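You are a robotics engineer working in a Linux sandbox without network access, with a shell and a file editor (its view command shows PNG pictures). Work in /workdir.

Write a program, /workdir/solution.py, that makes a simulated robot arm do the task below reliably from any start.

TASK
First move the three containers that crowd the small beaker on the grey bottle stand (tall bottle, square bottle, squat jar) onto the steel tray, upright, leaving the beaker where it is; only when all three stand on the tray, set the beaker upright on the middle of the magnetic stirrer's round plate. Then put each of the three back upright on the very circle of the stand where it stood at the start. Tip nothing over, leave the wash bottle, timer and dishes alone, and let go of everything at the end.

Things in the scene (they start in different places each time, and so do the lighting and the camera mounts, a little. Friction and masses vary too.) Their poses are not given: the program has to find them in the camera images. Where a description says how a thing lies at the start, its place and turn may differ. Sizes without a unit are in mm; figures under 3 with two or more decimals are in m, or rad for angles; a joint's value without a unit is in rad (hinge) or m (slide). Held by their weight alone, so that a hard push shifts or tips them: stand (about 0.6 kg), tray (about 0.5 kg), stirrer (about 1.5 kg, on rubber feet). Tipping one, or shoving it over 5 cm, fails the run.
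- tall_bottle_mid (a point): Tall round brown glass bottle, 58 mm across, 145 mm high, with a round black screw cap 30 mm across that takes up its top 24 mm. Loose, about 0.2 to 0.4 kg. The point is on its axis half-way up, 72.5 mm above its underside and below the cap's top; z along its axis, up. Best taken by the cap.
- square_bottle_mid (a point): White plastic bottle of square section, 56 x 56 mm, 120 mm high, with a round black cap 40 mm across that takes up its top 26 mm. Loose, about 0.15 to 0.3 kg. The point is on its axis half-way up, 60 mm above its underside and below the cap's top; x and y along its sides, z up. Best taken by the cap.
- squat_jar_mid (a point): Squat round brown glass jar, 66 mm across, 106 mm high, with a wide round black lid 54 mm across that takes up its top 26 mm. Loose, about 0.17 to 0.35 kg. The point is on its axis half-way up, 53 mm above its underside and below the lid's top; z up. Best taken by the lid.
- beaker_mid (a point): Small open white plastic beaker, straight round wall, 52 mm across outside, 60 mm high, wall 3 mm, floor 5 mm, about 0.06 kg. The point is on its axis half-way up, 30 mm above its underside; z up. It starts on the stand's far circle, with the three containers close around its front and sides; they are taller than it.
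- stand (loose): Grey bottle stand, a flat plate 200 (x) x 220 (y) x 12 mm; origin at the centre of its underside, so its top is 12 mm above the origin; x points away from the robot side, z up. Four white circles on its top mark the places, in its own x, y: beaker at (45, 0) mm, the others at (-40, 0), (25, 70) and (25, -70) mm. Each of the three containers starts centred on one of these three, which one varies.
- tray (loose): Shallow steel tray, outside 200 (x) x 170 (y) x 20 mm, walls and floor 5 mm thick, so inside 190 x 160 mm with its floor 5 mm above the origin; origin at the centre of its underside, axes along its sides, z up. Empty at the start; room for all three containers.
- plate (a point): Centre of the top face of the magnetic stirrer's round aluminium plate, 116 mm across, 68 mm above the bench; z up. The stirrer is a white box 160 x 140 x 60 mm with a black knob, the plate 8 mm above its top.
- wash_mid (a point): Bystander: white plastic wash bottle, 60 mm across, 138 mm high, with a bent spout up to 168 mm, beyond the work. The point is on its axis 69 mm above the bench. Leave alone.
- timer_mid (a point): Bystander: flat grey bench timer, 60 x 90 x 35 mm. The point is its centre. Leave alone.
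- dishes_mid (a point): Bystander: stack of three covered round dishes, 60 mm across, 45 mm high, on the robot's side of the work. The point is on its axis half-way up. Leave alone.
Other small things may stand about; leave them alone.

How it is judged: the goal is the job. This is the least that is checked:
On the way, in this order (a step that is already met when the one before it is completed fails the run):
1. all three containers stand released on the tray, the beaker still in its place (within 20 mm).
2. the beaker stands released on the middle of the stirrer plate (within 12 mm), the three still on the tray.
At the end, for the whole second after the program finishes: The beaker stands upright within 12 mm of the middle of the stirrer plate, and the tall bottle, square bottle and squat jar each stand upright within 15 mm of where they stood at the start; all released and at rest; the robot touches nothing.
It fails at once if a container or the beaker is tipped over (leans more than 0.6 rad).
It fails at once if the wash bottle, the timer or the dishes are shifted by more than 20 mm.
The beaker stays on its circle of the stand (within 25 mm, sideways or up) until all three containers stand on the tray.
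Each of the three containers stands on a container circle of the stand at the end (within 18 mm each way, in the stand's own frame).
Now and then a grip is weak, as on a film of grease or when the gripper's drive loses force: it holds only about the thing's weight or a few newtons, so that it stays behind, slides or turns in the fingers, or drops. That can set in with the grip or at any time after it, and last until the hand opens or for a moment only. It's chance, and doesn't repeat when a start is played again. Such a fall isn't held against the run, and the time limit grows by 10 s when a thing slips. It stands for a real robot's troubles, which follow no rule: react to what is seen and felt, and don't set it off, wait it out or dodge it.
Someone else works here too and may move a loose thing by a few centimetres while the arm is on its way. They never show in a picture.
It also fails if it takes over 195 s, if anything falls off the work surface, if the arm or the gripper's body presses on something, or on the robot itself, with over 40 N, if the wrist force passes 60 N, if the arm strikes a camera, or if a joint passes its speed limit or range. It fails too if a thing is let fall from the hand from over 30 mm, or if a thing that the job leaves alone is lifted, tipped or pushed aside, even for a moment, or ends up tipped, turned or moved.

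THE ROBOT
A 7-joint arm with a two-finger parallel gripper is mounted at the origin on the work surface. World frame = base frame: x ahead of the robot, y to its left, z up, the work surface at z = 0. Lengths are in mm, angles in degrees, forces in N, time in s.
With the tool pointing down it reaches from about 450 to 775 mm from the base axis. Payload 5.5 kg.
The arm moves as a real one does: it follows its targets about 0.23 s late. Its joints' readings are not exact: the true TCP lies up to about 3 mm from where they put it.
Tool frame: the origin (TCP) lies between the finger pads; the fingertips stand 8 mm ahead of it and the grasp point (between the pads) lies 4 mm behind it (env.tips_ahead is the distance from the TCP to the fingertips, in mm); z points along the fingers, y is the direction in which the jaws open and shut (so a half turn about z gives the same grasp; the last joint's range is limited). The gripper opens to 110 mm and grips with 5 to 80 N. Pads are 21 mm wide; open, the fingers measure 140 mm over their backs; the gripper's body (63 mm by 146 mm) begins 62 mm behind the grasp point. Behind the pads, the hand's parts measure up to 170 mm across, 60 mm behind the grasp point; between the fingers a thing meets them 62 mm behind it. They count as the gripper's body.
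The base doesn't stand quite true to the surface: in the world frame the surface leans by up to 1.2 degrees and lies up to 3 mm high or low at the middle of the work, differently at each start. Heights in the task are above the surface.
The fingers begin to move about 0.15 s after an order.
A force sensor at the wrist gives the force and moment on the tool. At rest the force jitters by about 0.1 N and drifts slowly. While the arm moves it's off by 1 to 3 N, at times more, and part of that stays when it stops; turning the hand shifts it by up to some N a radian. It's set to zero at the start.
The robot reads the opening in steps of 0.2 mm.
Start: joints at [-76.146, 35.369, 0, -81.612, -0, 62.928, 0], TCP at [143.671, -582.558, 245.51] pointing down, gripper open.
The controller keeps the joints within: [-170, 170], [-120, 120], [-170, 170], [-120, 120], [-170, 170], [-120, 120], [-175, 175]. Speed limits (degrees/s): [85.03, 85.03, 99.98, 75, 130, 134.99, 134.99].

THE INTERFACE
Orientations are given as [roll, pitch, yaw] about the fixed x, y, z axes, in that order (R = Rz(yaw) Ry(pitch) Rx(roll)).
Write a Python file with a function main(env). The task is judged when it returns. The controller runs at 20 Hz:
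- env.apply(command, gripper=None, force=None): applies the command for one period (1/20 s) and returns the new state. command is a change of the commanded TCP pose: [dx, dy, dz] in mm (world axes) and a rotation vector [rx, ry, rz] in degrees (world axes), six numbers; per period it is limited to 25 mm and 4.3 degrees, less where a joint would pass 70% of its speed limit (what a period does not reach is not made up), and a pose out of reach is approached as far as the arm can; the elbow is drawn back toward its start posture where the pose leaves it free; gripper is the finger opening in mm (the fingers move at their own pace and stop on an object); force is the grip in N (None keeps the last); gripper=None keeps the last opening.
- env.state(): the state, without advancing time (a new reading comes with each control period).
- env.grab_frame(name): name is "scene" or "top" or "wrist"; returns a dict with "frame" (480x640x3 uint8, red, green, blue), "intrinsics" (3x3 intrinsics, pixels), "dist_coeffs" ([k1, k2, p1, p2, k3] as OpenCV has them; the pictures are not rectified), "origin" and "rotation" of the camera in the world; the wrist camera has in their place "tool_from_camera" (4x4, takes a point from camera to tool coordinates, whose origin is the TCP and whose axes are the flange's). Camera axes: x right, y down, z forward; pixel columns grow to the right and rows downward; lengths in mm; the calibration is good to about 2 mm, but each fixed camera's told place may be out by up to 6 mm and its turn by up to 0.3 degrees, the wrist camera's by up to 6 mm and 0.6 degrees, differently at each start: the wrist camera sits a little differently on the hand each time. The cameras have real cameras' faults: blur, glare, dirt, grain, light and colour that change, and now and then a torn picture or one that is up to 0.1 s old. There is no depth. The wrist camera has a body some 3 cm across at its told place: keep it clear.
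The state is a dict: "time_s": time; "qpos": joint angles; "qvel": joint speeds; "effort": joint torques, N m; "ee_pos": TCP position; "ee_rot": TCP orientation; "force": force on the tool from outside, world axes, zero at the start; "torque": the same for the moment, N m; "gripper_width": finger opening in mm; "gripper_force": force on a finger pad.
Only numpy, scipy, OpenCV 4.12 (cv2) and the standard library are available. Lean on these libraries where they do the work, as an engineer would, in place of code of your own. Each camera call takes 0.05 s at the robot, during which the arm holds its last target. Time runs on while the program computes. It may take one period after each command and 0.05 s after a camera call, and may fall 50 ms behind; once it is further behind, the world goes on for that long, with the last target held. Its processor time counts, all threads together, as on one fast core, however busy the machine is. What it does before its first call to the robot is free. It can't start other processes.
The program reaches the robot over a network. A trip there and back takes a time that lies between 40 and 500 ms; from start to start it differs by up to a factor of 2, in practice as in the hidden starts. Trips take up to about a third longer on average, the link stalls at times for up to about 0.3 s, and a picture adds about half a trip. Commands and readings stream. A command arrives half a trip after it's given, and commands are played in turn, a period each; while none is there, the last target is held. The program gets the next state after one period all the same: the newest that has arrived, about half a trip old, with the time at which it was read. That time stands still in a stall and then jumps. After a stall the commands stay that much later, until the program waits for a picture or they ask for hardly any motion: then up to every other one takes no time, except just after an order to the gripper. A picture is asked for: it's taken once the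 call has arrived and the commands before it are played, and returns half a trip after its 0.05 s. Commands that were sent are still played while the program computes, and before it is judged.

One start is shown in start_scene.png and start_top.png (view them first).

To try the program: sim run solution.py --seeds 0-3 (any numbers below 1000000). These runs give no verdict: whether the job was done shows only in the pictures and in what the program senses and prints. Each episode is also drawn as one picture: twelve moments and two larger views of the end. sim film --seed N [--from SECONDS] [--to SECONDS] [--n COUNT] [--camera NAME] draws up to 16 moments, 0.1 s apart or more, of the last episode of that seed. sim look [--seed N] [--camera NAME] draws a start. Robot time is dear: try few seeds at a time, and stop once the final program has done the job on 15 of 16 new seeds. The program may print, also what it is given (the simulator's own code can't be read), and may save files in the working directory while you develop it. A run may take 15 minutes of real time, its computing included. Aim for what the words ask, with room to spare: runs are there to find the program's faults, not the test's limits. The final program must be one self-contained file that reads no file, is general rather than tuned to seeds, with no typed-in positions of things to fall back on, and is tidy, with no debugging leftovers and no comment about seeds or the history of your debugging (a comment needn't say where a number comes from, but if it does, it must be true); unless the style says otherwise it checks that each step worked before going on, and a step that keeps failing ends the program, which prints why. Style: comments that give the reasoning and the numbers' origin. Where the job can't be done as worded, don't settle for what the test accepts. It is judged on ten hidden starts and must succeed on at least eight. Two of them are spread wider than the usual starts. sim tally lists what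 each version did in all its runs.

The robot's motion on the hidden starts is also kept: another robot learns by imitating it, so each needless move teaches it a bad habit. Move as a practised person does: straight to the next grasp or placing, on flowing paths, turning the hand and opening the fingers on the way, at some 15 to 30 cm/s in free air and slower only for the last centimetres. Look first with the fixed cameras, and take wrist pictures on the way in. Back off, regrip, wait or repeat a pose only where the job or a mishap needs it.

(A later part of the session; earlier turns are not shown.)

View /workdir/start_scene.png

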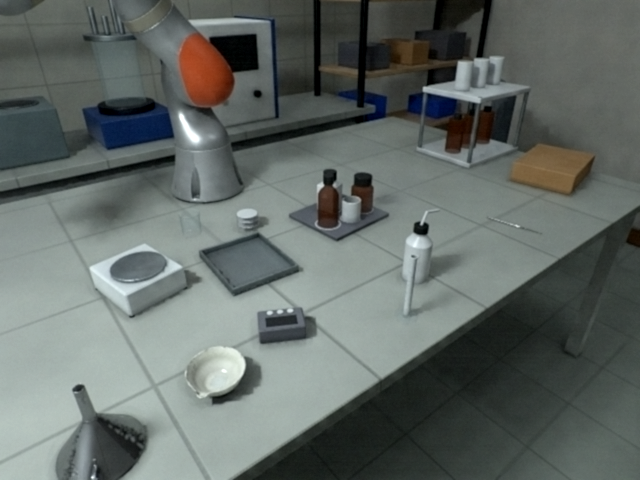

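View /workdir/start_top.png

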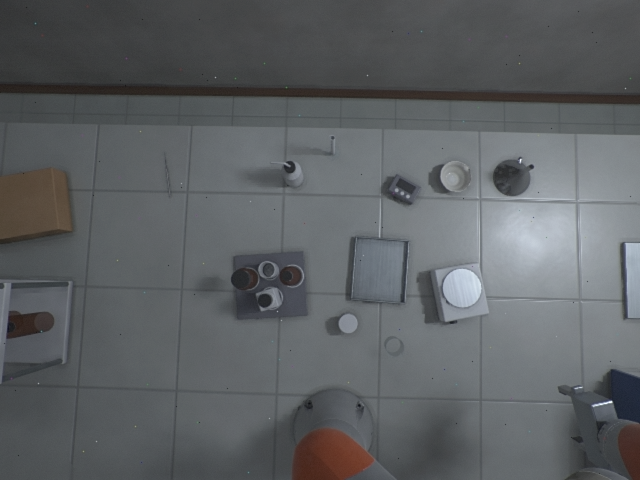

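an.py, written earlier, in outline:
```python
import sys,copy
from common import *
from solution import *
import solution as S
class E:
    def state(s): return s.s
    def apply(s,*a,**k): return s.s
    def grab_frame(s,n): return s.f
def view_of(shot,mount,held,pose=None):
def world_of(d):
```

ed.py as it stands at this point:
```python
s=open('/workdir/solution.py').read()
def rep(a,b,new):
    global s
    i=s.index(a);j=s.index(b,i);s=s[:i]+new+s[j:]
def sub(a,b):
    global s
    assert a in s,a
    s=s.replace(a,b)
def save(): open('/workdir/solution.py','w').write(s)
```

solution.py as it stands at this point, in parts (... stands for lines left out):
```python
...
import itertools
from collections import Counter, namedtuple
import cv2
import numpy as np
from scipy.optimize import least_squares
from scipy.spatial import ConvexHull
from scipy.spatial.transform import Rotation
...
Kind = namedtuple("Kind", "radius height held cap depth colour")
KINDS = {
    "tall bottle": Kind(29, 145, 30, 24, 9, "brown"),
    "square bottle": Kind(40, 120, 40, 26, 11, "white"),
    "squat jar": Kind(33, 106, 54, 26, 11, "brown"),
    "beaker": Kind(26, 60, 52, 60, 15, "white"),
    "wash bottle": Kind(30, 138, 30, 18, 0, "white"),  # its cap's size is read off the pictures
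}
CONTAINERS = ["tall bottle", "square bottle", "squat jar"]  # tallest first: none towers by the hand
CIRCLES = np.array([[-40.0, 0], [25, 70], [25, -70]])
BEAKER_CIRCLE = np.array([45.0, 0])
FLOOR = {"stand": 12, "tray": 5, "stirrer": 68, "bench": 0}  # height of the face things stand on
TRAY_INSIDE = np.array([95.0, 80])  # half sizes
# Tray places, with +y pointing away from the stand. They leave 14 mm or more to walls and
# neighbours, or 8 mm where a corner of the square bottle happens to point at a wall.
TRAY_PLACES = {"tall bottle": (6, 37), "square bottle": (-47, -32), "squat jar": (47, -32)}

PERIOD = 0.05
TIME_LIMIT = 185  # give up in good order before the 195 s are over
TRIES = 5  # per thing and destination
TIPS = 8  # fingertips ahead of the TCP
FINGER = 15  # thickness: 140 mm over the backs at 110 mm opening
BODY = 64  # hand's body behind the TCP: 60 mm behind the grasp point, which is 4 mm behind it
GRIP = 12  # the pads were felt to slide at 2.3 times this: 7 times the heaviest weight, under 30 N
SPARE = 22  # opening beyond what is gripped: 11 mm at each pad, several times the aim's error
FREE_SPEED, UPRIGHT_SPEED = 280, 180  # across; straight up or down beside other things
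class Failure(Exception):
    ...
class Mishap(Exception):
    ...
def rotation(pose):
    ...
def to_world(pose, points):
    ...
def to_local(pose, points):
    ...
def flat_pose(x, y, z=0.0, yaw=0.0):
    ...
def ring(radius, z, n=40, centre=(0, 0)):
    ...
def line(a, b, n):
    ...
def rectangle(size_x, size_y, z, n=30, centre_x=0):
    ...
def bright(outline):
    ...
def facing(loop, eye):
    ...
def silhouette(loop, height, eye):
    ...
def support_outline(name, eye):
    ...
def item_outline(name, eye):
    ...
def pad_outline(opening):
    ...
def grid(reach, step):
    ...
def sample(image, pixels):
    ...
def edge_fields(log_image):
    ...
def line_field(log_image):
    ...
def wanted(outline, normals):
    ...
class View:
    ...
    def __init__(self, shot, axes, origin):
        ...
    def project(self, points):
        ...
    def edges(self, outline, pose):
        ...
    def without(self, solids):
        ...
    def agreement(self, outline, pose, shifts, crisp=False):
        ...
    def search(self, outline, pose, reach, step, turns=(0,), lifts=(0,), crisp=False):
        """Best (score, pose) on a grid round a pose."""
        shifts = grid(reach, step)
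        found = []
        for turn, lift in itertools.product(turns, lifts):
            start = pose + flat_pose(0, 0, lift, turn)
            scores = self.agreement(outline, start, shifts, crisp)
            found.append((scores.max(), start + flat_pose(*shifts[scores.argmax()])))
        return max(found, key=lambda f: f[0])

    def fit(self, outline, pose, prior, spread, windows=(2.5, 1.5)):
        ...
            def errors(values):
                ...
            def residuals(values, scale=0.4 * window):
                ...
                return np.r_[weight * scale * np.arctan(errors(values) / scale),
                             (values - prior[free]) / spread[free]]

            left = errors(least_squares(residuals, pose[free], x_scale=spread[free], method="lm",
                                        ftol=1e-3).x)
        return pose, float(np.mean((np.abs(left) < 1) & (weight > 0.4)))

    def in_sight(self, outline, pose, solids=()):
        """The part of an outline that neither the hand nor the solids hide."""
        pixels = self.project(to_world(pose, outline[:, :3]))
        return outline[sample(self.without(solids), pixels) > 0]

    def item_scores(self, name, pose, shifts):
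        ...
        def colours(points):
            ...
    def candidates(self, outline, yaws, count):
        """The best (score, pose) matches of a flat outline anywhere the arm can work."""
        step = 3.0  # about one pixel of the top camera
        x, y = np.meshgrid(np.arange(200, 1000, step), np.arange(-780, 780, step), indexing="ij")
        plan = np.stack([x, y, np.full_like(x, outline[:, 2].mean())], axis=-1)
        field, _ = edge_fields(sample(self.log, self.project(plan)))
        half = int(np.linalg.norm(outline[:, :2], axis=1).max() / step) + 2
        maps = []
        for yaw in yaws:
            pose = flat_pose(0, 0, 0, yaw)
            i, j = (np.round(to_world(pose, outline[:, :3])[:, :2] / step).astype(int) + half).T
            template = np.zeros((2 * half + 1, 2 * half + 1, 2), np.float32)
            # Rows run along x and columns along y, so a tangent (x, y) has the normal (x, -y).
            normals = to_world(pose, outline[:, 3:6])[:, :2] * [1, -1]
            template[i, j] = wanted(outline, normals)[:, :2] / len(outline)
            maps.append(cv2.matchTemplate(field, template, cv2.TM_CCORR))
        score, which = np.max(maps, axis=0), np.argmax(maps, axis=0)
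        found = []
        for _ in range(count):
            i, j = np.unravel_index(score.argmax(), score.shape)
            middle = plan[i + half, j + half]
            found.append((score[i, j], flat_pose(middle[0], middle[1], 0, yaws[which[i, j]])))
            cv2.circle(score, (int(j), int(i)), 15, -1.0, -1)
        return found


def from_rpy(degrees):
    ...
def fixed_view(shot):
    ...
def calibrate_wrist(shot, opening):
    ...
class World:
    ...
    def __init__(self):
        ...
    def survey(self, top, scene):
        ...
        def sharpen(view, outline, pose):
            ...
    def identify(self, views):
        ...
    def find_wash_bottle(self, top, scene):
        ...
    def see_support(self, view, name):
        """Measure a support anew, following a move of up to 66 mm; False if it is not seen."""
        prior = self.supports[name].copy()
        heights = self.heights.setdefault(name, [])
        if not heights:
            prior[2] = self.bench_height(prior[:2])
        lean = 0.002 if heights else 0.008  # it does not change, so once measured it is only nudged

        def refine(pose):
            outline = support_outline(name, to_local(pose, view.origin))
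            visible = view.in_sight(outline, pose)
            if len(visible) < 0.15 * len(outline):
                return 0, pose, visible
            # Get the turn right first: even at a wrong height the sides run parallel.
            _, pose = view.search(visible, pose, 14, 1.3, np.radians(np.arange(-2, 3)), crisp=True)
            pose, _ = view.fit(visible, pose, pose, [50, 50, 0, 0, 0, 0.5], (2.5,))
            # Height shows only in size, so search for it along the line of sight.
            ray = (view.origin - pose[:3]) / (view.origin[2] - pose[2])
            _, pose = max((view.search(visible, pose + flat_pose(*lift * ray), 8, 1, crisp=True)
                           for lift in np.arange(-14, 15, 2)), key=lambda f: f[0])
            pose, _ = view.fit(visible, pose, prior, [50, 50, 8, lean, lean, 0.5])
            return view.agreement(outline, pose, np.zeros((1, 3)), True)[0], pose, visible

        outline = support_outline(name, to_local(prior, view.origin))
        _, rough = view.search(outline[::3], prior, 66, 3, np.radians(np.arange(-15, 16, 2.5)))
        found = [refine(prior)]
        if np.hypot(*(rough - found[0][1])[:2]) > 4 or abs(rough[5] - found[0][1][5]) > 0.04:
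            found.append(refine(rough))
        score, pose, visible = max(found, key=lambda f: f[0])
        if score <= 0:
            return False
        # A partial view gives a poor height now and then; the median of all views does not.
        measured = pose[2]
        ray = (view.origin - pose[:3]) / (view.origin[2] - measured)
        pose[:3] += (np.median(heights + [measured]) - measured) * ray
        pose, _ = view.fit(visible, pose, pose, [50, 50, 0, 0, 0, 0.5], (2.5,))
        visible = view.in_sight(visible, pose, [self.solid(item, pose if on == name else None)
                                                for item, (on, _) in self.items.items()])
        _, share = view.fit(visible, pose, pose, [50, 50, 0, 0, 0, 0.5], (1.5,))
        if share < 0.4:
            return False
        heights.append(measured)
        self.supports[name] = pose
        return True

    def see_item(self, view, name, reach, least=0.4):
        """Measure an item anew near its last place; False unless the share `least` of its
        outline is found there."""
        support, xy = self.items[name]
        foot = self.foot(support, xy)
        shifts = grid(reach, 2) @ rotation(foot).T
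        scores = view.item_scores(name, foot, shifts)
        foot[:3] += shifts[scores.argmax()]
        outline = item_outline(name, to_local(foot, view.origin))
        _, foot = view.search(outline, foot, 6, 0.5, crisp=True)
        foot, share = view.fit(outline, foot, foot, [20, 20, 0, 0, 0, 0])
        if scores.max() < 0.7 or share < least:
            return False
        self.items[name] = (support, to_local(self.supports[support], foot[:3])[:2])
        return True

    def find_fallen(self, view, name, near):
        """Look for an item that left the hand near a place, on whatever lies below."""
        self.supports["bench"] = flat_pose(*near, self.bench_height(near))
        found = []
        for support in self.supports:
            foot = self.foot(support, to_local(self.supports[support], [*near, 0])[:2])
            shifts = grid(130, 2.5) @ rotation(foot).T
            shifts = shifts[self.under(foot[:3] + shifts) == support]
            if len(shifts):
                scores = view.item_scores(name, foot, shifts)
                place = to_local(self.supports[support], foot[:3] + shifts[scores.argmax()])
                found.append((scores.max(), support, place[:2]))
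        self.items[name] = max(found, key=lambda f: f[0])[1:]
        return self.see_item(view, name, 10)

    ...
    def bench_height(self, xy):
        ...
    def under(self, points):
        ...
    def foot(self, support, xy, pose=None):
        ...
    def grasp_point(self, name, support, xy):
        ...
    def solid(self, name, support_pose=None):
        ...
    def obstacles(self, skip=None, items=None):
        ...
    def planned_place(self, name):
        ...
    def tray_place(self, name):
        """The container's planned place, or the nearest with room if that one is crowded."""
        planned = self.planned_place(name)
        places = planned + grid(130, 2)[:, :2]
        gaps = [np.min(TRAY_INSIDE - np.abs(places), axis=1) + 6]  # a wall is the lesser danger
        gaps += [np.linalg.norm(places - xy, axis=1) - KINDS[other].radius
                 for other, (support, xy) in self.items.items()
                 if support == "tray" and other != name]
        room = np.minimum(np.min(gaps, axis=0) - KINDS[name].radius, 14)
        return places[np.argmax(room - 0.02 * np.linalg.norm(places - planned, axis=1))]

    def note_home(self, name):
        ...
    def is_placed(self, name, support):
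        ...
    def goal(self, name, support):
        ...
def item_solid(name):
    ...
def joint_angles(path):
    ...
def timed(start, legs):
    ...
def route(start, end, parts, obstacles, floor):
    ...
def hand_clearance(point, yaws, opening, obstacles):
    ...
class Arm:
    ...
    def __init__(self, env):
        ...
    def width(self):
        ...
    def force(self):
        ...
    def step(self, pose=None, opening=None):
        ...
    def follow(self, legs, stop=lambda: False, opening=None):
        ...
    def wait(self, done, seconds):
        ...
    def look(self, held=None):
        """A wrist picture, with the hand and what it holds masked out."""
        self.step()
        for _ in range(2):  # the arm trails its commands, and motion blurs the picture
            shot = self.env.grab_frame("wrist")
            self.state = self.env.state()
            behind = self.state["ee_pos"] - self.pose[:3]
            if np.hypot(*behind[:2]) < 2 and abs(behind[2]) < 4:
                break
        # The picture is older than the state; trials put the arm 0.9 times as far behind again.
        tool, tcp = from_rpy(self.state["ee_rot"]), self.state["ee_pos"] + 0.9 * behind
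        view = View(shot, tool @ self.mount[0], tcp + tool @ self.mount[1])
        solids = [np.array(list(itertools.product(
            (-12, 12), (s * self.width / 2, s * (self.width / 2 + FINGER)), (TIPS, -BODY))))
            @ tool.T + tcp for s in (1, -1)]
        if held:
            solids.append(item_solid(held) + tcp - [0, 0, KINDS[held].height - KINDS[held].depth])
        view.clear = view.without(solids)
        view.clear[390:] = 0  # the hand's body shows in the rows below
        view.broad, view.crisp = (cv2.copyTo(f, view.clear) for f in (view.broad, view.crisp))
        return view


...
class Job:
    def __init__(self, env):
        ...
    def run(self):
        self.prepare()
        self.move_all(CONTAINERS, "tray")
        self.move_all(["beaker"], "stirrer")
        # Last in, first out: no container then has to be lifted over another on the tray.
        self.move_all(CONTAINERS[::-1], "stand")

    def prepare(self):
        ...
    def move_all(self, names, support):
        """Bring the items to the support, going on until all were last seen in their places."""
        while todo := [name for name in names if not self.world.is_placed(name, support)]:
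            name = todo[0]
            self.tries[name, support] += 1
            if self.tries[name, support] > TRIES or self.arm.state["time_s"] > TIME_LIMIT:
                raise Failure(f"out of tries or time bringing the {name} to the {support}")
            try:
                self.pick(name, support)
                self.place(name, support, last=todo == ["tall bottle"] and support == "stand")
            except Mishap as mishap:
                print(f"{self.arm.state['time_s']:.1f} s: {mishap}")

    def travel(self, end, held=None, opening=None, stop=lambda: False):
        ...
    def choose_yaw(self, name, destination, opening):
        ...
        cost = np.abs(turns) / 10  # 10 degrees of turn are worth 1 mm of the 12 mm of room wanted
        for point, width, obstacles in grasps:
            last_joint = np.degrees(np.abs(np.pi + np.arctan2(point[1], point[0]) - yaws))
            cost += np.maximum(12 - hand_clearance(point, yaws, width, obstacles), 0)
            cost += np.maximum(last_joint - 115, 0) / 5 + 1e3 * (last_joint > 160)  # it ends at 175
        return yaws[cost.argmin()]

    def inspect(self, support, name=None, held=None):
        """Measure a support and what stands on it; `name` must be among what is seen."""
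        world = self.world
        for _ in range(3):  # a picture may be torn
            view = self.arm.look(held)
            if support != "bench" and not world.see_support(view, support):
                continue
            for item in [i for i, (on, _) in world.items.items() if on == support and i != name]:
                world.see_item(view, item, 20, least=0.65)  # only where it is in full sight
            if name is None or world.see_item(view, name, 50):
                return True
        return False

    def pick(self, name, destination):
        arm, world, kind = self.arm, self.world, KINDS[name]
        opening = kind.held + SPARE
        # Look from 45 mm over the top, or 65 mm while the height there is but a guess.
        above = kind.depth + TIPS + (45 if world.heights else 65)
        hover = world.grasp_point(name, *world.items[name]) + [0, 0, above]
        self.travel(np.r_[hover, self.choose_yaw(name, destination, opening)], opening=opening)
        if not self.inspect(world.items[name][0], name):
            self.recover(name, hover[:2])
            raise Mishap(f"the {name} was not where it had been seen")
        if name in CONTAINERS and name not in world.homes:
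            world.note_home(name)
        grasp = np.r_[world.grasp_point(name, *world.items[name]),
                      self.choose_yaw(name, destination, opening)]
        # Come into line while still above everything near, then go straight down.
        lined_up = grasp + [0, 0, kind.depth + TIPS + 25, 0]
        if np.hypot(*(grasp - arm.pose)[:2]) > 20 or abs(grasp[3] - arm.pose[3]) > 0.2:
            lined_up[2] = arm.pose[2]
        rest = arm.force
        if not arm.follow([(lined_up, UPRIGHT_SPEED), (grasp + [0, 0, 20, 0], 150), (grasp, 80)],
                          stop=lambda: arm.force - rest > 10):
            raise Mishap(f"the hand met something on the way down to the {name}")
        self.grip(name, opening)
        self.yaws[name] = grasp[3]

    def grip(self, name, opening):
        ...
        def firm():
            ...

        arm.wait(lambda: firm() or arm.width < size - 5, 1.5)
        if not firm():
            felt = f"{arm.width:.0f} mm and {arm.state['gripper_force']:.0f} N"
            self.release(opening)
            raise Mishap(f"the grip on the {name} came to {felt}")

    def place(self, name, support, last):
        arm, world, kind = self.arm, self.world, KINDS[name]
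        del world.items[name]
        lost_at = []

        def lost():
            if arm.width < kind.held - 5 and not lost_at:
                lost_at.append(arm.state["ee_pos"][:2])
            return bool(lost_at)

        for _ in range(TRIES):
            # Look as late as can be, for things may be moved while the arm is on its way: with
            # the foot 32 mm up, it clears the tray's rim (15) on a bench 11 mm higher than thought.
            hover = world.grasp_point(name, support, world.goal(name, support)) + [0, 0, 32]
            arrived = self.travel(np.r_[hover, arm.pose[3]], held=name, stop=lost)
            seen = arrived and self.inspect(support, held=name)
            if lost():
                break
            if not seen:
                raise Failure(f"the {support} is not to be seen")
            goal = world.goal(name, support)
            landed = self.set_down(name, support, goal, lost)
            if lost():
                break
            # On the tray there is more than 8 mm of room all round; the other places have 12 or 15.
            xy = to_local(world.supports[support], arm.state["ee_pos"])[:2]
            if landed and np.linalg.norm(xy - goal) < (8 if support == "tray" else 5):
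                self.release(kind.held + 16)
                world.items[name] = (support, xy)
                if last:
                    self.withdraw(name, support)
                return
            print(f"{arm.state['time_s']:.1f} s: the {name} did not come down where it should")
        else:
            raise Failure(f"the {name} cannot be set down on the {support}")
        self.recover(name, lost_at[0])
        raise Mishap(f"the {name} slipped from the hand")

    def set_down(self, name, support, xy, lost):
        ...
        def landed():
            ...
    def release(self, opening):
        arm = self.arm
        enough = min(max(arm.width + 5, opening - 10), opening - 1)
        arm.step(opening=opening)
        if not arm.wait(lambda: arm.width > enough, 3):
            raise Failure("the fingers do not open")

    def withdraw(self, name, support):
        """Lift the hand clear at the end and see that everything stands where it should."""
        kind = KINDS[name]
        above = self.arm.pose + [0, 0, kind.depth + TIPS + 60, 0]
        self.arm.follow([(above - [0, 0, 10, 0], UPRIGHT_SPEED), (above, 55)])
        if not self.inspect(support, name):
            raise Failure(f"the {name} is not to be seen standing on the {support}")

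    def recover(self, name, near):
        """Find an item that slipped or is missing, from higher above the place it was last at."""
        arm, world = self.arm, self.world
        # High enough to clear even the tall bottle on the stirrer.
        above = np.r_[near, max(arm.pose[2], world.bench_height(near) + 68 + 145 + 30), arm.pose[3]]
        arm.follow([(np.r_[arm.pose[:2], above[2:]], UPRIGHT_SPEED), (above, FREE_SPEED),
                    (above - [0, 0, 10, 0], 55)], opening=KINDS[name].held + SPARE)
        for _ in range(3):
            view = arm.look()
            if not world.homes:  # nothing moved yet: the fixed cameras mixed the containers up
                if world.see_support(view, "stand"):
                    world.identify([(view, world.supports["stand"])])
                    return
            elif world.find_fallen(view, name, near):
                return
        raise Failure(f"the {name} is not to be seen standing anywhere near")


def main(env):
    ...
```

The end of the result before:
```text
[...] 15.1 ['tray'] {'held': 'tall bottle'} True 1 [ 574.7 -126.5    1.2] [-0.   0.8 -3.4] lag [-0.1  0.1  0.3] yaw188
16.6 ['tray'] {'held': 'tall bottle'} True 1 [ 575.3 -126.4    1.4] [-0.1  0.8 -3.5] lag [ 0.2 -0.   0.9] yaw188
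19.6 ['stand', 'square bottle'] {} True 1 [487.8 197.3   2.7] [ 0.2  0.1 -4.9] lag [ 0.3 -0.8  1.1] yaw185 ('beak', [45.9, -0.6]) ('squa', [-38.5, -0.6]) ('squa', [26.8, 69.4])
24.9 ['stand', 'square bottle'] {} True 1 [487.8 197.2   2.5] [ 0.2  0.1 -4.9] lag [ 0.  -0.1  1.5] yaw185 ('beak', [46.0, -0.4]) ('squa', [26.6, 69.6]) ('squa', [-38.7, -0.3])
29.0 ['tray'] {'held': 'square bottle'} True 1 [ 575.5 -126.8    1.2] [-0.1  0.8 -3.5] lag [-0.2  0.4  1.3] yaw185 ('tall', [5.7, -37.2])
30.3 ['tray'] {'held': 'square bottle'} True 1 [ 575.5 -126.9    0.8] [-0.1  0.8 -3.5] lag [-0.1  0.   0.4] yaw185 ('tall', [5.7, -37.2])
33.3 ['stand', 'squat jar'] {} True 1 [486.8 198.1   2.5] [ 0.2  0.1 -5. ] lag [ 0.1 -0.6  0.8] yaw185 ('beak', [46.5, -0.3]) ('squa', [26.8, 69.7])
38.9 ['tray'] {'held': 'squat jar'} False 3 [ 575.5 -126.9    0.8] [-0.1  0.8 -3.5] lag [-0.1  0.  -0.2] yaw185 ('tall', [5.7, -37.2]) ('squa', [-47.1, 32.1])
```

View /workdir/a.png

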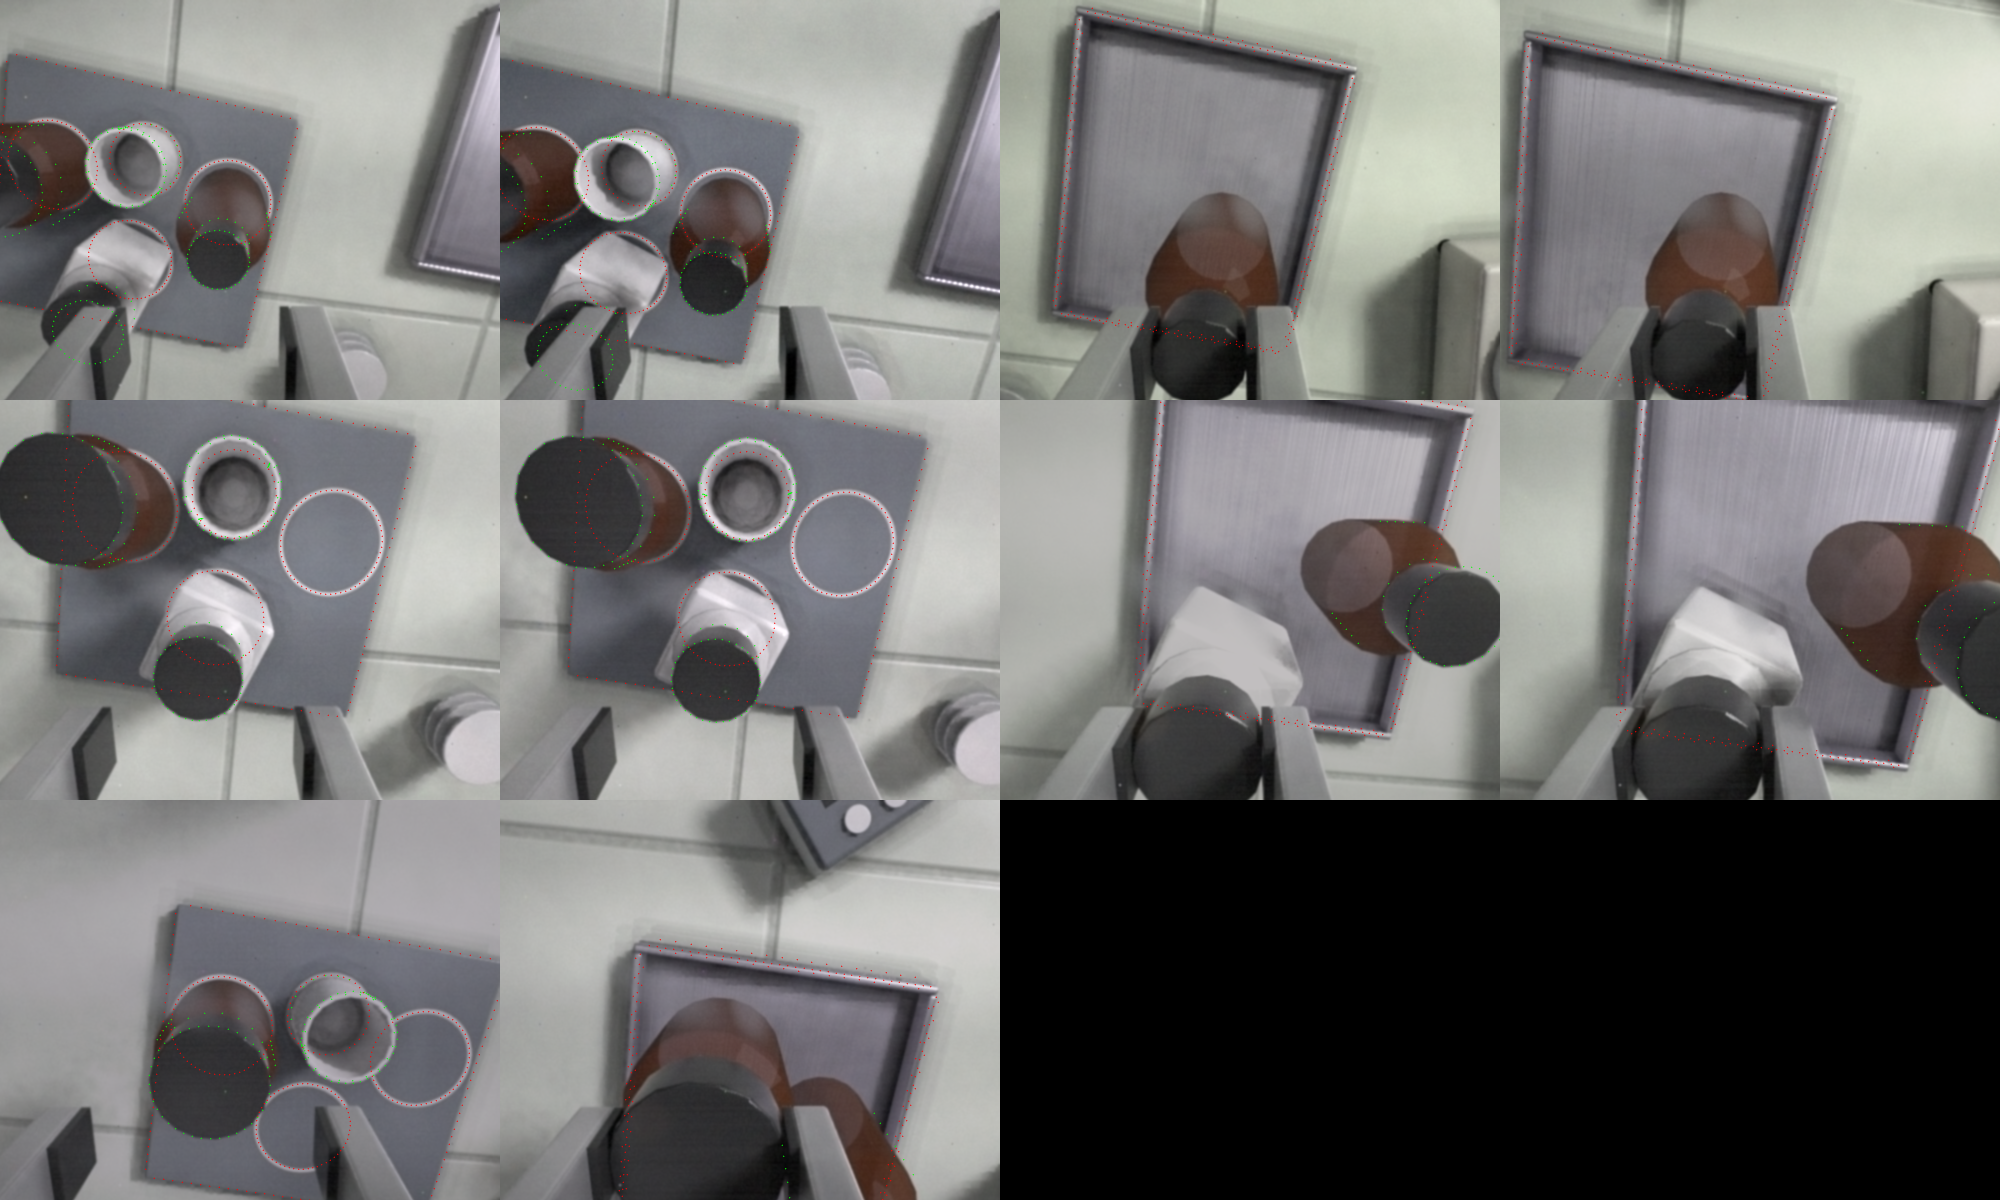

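```bash
cd /workdir; cat > t15.py <<'E'
from an import *
log,shots,ev=get('501');e=[e for e in ev if e['n']=='inspect'][-1]
ofit=View.fit;osr=View.search
def fit(self,o,*a,**k):
    r=ofit(self,o,*a,**k); print('fit',len(o),r[0][:3],np.degrees(r[0][3:]),round(r[1],2)); return r
View.fit=fit
w=world_of(e['pre']);v=view_of(shots[e['s0']],e['mount'],e['k'].get('held'),e['pose']);print(w.heights,w.see_support(v,'tray'))
c=np.dstack([np.hypot(v.crisp[...,0],v.crisp[...,1])]*2+[np.hypot(v.crisp[...,2],v.crisp[...,3])])*400
cv2.imwrite('a.png',np.hstack([overlay(v,w,'tray')[200:800,300:1100],cv2.resize(c.clip(0,255).astype(np.uint8),None,fx=2,fy=2)[200:800,300:1100]]))
E
python3 t15.py
```

View /workdir/a.png

```text
fit 145 [ 574.1 -125.9    0.8] [-0.1  0.8 -3.3] 0.7
fit 145 [ 573.2 -123.7   -8.9] [-0.   0.8 -3.2] 0.79
fit 153 [ 574.1 -125.8    0.8] [-0.1  0.8 -3.3] 0.66
fit 153 [ 573.2 -123.7   -8.9] [-0.   0.8 -3.2] 0.75
fit 145 [ 577.5 -122.4    0.3] [-0.   0.8 -3.1] 0.24
fit 131 [ 577.5 -122.3    0.3] [-0.   0.8 -3.1] 0.26
{'stand': [np.float64(2.874255191633499), np.float64(2.705894937972012), np.float64(2.219091448172716), np.float64(1.6073376107375266), np.float64(2.482153172376878)], 'tray': [np.float64(1.2386805342055909), np.float64(1.5163194832400868), np.float64(0.2734200593615653), np.float64(0.1769724332474873)]} False
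```

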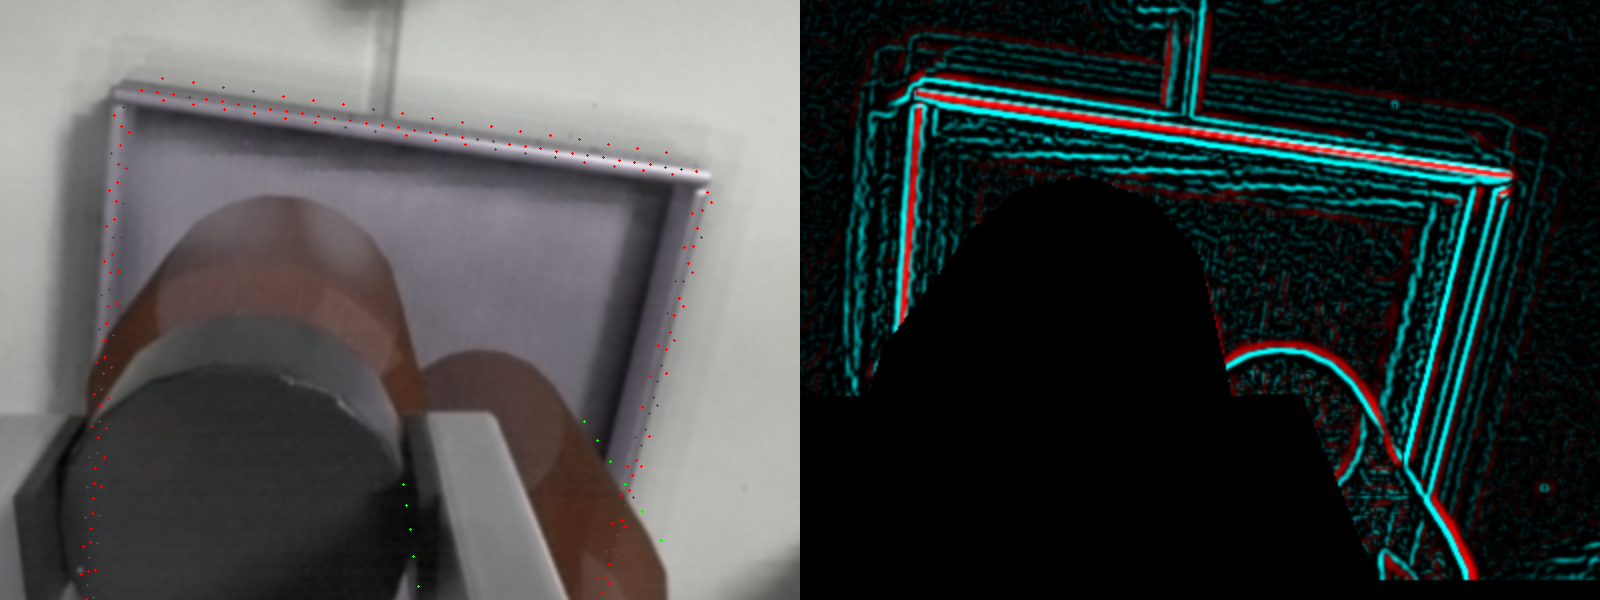

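```bash
cd /workdir; python3 - <<'E'
from ed import *
rep('        prior = self.supports[name].copy()','    def see_item','''        prior = self.supports[name].copy()
        heights = self.heights.setdefault(name, [])
        if not heights:
            prior[2] = self.bench_height(prior[:2])
        level = [50, 50, 0, 0, 0, 0.5]  # spreads that leave only the place and the turn free

        def refine(pose):
            outline = support_outline(name, to_local(pose, view.origin))
            visible = view.in_sight(outline, pose)
            if len(visible) < 0.15 * len(outline):
                return 0, pose, None
            _, pose = view.search(visible, pose, 14, 1.3, np.radians(np.arange(-2, 3)), crisp=True)
            pose, _ = view.fit(visible, pose, pose, level)
            height = None
            if len(heights) < 5:
                # A partial view gives a poor height now and then; the median of five does not.
                pose = view.fit_height(visible, pose, prior, known=bool(heights))
                height, pose[2] = pose[2], np.median(heights + [pose[2]])
                _, pose = view.search(visible, pose, 8, 1, crisp=True)
                pose, _ = view.fit(visible, pose, pose, level)
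            return view.agreement(outline, pose, np.zeros((1, 3)), crisp=True)[0], pose, height

        # Try both that it has stayed and that it lies where a coarse search puts it.
        outline = support_outline(name, to_local(prior, view.origin))
        _, rough = view.search(outline[::3], prior, 66, 3, np.radians(np.arange(-15, 16, 2.5)))
        found = [refine(prior)]
        if np.hypot(*(rough - found[0][1])[:2]) > 4 or abs(rough[5] - found[0][1][5]) > 0.04:
            found.append(refine(rough))
        score, pose, height = max(found, key=lambda f: f[0])
        solids = [self.solid(item, pose if on == name else None)
                  for item, (on, _) in self.items.items()]
        visible = view.in_sight(support_outline(name, to_local(pose, view.origin)), pose, solids)
        if score <= 0 or len(visible) < 25 or view.fit(visible, pose, pose, level, (1.5,))[1] < 0.45:
            return False
        if height is not None:
            heights.append(height)
        self.supports[name] = pose
        return True

''')
sub('''    def in_sight(''','''    def fit_height(self, outline, pose, prior, known):
        """Fit all six parts of a pose; `known` if `prior`'s height and lean were measured."""
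        # Unmeasured, the bench may be 14 mm off at the ends of the work and lean by 0.02.
        rise, lean = (5, 0.002) if known else (10, 0.008)
        # Height shows only in size, so search along the line of sight; near ties go to the prior.
        ray = self.origin - to_world(pose, outline[:, :3].mean(axis=0))
        found = []
        for lift in np.arange(-14, 15, 2):
            lifted = pose + flat_pose(*lift * ray / ray[2])
            score, lifted = self.search(outline, lifted, 8, 1, crisp=True)
            found.append((score - 0.02 * (lift / rise) ** 2, lifted))
        _, pose = max(found, key=lambda f: f[0])
        return self.fit(outline, pose, prior, [50, 50, rise, lean, lean, 0.5])[0]

    def in_sight(''')
sub('''            shifts = shifts[self.under(foot[:3] + shifts) == support]
''','''            free = self.under(foot[:3] + shifts) == support
            for other in taken:  # their caps look much the same
                free &= np.hypot(*(foot[:2] + shifts[:, :2] - other).T) > 50
            shifts = shifts[free]
''')
sub('''        found = []
        for support in self.supports:''','''        taken = [self.foot(*place)[:2] for item, place in self.items.items() if item != name]
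        taken += [] if self.wash is None else [self.wash]
        found = []
        for support in self.supports:''')
sub("return self.see_item(view, name, 10)","return self.see_item(view, name, 6, least=0.5)")
sub('''        return places[np.argmax(room - 0.02 * np.linalg.norm(places - planned, axis=1))]''','''        out = np.hypot(*to_world(self.supports["tray"], np.c_[places, 0 * room])[:, :2].T)
        room -= np.abs(out - np.clip(out, *REACH))
        return places[np.argmax(room - 0.02 * np.linalg.norm(places - planned, axis=1))]''')
sub("PERIOD = 0.05\n","PERIOD = 0.05\nREACH = (420, 775)  # from the base axis; the elbow meets its limit at 410 (see joint_angles)\n")
sub('''> 800:
            raise''','''> REACH[1] + 25:
            raise''')
sub('''                break
        # The picture is older''','''                break
        else:  # it is at rest by now, so the controller must have cut a command short
            self.pose[:3], behind = self.state["ee_pos"], np.zeros(3)
        # The picture is older''')
sub('''        self.move_all(CONTAINERS[::-1], "stand")
''','''        while self.move_all(CONTAINERS[::-1], "stand"):
            self.withdraw()
''')
sub('''until all were last seen in their places."""
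''','''until all were last seen in their places.
        Returns whether there was anything to do."""
        worked = False
''')
sub('''            name = todo[0]
''','''            name, worked = todo[0], True
''')
sub('''self.place(name, support, last=todo == ["tall bottle"] and support == "stand")''','self.place(name, support)')
sub('''s: {mishap}")
''','''s: {mishap}")
        return worked
''')
sub("def place(self, name, support, last):","def place(self, name, support):")
sub('''                if last:
                    self.withdraw(name, support)
''','')
rep('    def withdraw','    def recover','''    def withdraw(self):
        """Draw the hand up to where the camera has all three containers in sight, and check them."""
        world, yaw = self.world, self.arm.pose[3]
        middle = np.mean([world.foot("stand", xy)[:3] for xy in world.homes.values()], axis=0)
        # The camera sits on the hand's -x side, and the fingers hide what lies on the other.
        over = middle + [40 * np.cos(yaw), 40 * np.sin(yaw), KINDS["tall bottle"].height + 110]
        over[:2] *= np.clip(np.hypot(*over[:2]), *REACH) / np.hypot(*over[:2])
        self.travel(np.r_[over, yaw])
        if not self.inspect("stand", CONTAINERS):
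            raise Failure("not all three containers are to be seen standing on the stand")

''')
rep('    def inspect','    def pick','''    def inspect(self, support, names=(), held=None):
        """Measure a support and what stands on it; False unless it and all of `names` are seen."""
        world = self.world
        for _ in range(3):  # a picture may be torn
            view = self.arm.look(held)
            if support != "bench" and not world.see_support(view, support):
                continue
            for item in [i for i, (on, _) in world.items.items() if on == support and i not in names]:
                world.see_item(view, item, 20, least=0.65)  # only where it is in full sight
            if all([world.see_item(view, name, 50) for name in names]):
                return True
        return False

''')
sub("self.inspect(world.items[name][0], name)","self.inspect(world.items[name][0], [name])")
sub('''            seen = arrived and self.inspect(support, held=name)
''','''            seen = arrived and self.inspect(support, held=name)
            if arrived and not seen and not lost():  # from higher up the load hides less
                arm.follow([(arm.pose + [0, 0, 80, 0], UPRIGHT_SPEED)], stop=lost)
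                seen = self.inspect(support, held=name)
''')
save()
E
mv d/r*.pkl /tmp/ ; cp /tmp/r501_5_1229.pkl old/r501_5_1229x.pkl
cat > rp2.py <<'E'
from an import *
import time
from multiprocessing import Pool
cv2.setNumThreads(1)
def one(f):
    log,shots,ev=pickle.load(open(f,'rb'));w=None;o={}
    if 'heights' not in ev[0]['post']: return ''
    ofit=View.fit;last=[]
    def fit(self,*a,**k):
        r=ofit(self,*a,**k); last.append(r[1]); return r
    View.fit=fit;T=[];ms=1
    for e in ev:
        if e['n']!='inspect': continue
        old=w;w=world_of(e['pre']);w.heights={}
        if old: w.supports,w.heights={**w.supports,**old.supports},old.heights
        n=e['a'][0];t0=time.time();v=view_of(shots[e['s1']-1],e['mount'],e['k'].get('held'),e['pose'])
        ok=w.see_support(v,n);T.append(time.time()-t0);o.setdefault(n,[]).append((ok,last[-1],*w.supports[n][:3]))
        nm=e['a'][1] if len(e['a'])>1 else None
        if nm:
            for q in([nm] if isinstance(nm,str) else nm): ms=min(ms,last[-1] if w.see_item(v,q,50) else 0)
    View.fit=ofit
    s=f[-18:]+' ms%d item%.2f'%(1000*np.mean(T),ms)
    for n,a in o.items():
        a=np.array(a,float);s+=' |%s %s sh%.2f dxy%.1f dz0 %.1f %s'%(n,'FAIL' if not a[:,0].all() else '',a[:,1].min(),np.linalg.norm(a[:,2:4]-np.median(a[:,2:4],0),axis=1).max(),a[0,4]-a[-1,4],np.round(w.heights[n],0).astype(int))
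    return s
with Pool(4) as p: print('\n'.join(x for x in p.map(one,sys.argv[1:]) if x))
E
OMP_NUM_THREADS=1 python3 rp2.py old/r*.pkl
```

```text
d/r431_-5_1216.pkl ms90 item0.52 |stand  sh0.75 dxy2.0 dz0 1.9 [4 1 2 3 2] |tray  sh0.80 dxy1.9 dz0 -0.0 [-6 -6 -6 -6 -6] |stirrer  sh0.94 dxy0.3 dz0 -0.2 [-3 -2]
d/r443_23_1239.pkl ms81 item0.59 |stand  sh0.80 dxy1.9 dz0 0.0 [-4 -5 -2 -4 -4] |tray  sh0.69 dxy1.5 dz0 -0.5 [-8 -7 -9 -8 -8] |stirrer  sh0.83 dxy0.2 dz0 -0.7 [-3 -2]
d/r449_42_1225.pkl ms88 item0.58 |stand  sh0.73 dxy2.1 dz0 -1.1 [-8 -9 -7 -5 -7] |tray  sh0.79 dxy1.2 dz0 0.0 [ 1  1  1 -3  1] |stirrer  sh0.82 dxy0.2 dz0 -0.1 [-4 -4]
ld/r449_8_1235.pkl ms94 item0.65 |stand  sh0.68 dxy2.0 dz0 -2.3 [-7 -3 -4 -5 -4] |tray  sh0.70 dxy1.5 dz0 -0.0 [1 1 2 2 2] |stirrer  sh0.81 dxy0.3 dz0 0.5 [-6 -7]
d/r456_14_1223.pkl ms91 item0.63 |stand  sh0.70 dxy1.5 dz0 -2.8 [1 6 4 5 4] |tray  sh0.85 dxy1.1 dz0 0.0 [ 0  0  0  0 -1] |stirrer  sh0.89 dxy0.3 dz0 -0.1 [-8 -8]
d/r461_11_1238.pkl ms97 item0.58 |stand  sh0.71 dxy1.7 dz0 -1.1 [-1  1  0  0 -1] |tray  sh0.75 dxy3.9 dz0 1.5 [7 6 5 6 5] |stirrer  sh0.63 dxy0.2 dz0 0.3 [5 5]
d/r466_32_1229.pkl ms87 item0.59 |stand  sh0.89 dxy1.6 dz0 -0.9 [-2 -2  0 -1  0] |tray  sh0.66 dxy1.1 dz0 -0.4 [-5 -5 -4 -4 -4] |stirrer  sh0.84 dxy0.3 dz0 -0.4 [-4 -4]
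d/r473_31_1238.pkl ms93 item0.63 |stand  sh0.82 dxy1.7 dz0 2.6 [-2 -5 -5 -4 -5] |tray  sh0.72 dxy1.1 dz0 0.0 [2 2 3 3 1] |stirrer  sh0.65 dxy0.3 dz0 -0.2 [-5 -4]
d/r486_34_1229.pkl ms98 item0.61 |stand  sh0.85 dxy1.7 dz0 0.0 [-2 -2  0 -1 -3] |tray  sh0.66 dxy3.3 dz0 -6.3 [-7 -1 -1 -1 -1] |stirrer  sh0.91 dxy0.2 dz0 0.4 [ 0 -1]
d/r495_14_1240.pkl ms91 item0.59 |stand  sh0.75 dxy1.5 dz0 -0.2 [ 1 -2  2  1  1] |tray  sh0.77 dxy1.3 dz0 0.0 [-3 -3 -3 -3 -3] |stirrer  sh0.81 dxy0.1 dz0 0.0 [-4 -4]
ld/r500_4_1245.pkl ms86 item0.66 |stand  sh0.65 dxy2.5 dz0 -2.2 [2 2 5 6 4] |tray  sh0.56 dxy4.8 dz0 -0.8 [-3 -2 -2 -2 -4] |stirrer  sh0.88 dxy0.5 dz0 -0.6 [-2 -1]
ld/r501_5_1229.pkl ms102 item0.59 |stand  sh0.71 dxy1.8 dz0 0.0 [2 2 3 3 2] |tray  sh0.79 dxy1.2 dz0 0.1 [1 2 1 1 0] |stirrer  sh0.76 dxy0.1 dz0 0.1 [-1 -1]
d/r501_5_1229x.pkl ms110 item0.62 |stand  sh0.77 dxy1.0 dz0 0.4 [3 3 2 2 2] |tray  sh0.81 dxy1.4 dz0 0.7 [1 2 0 0 1]
```

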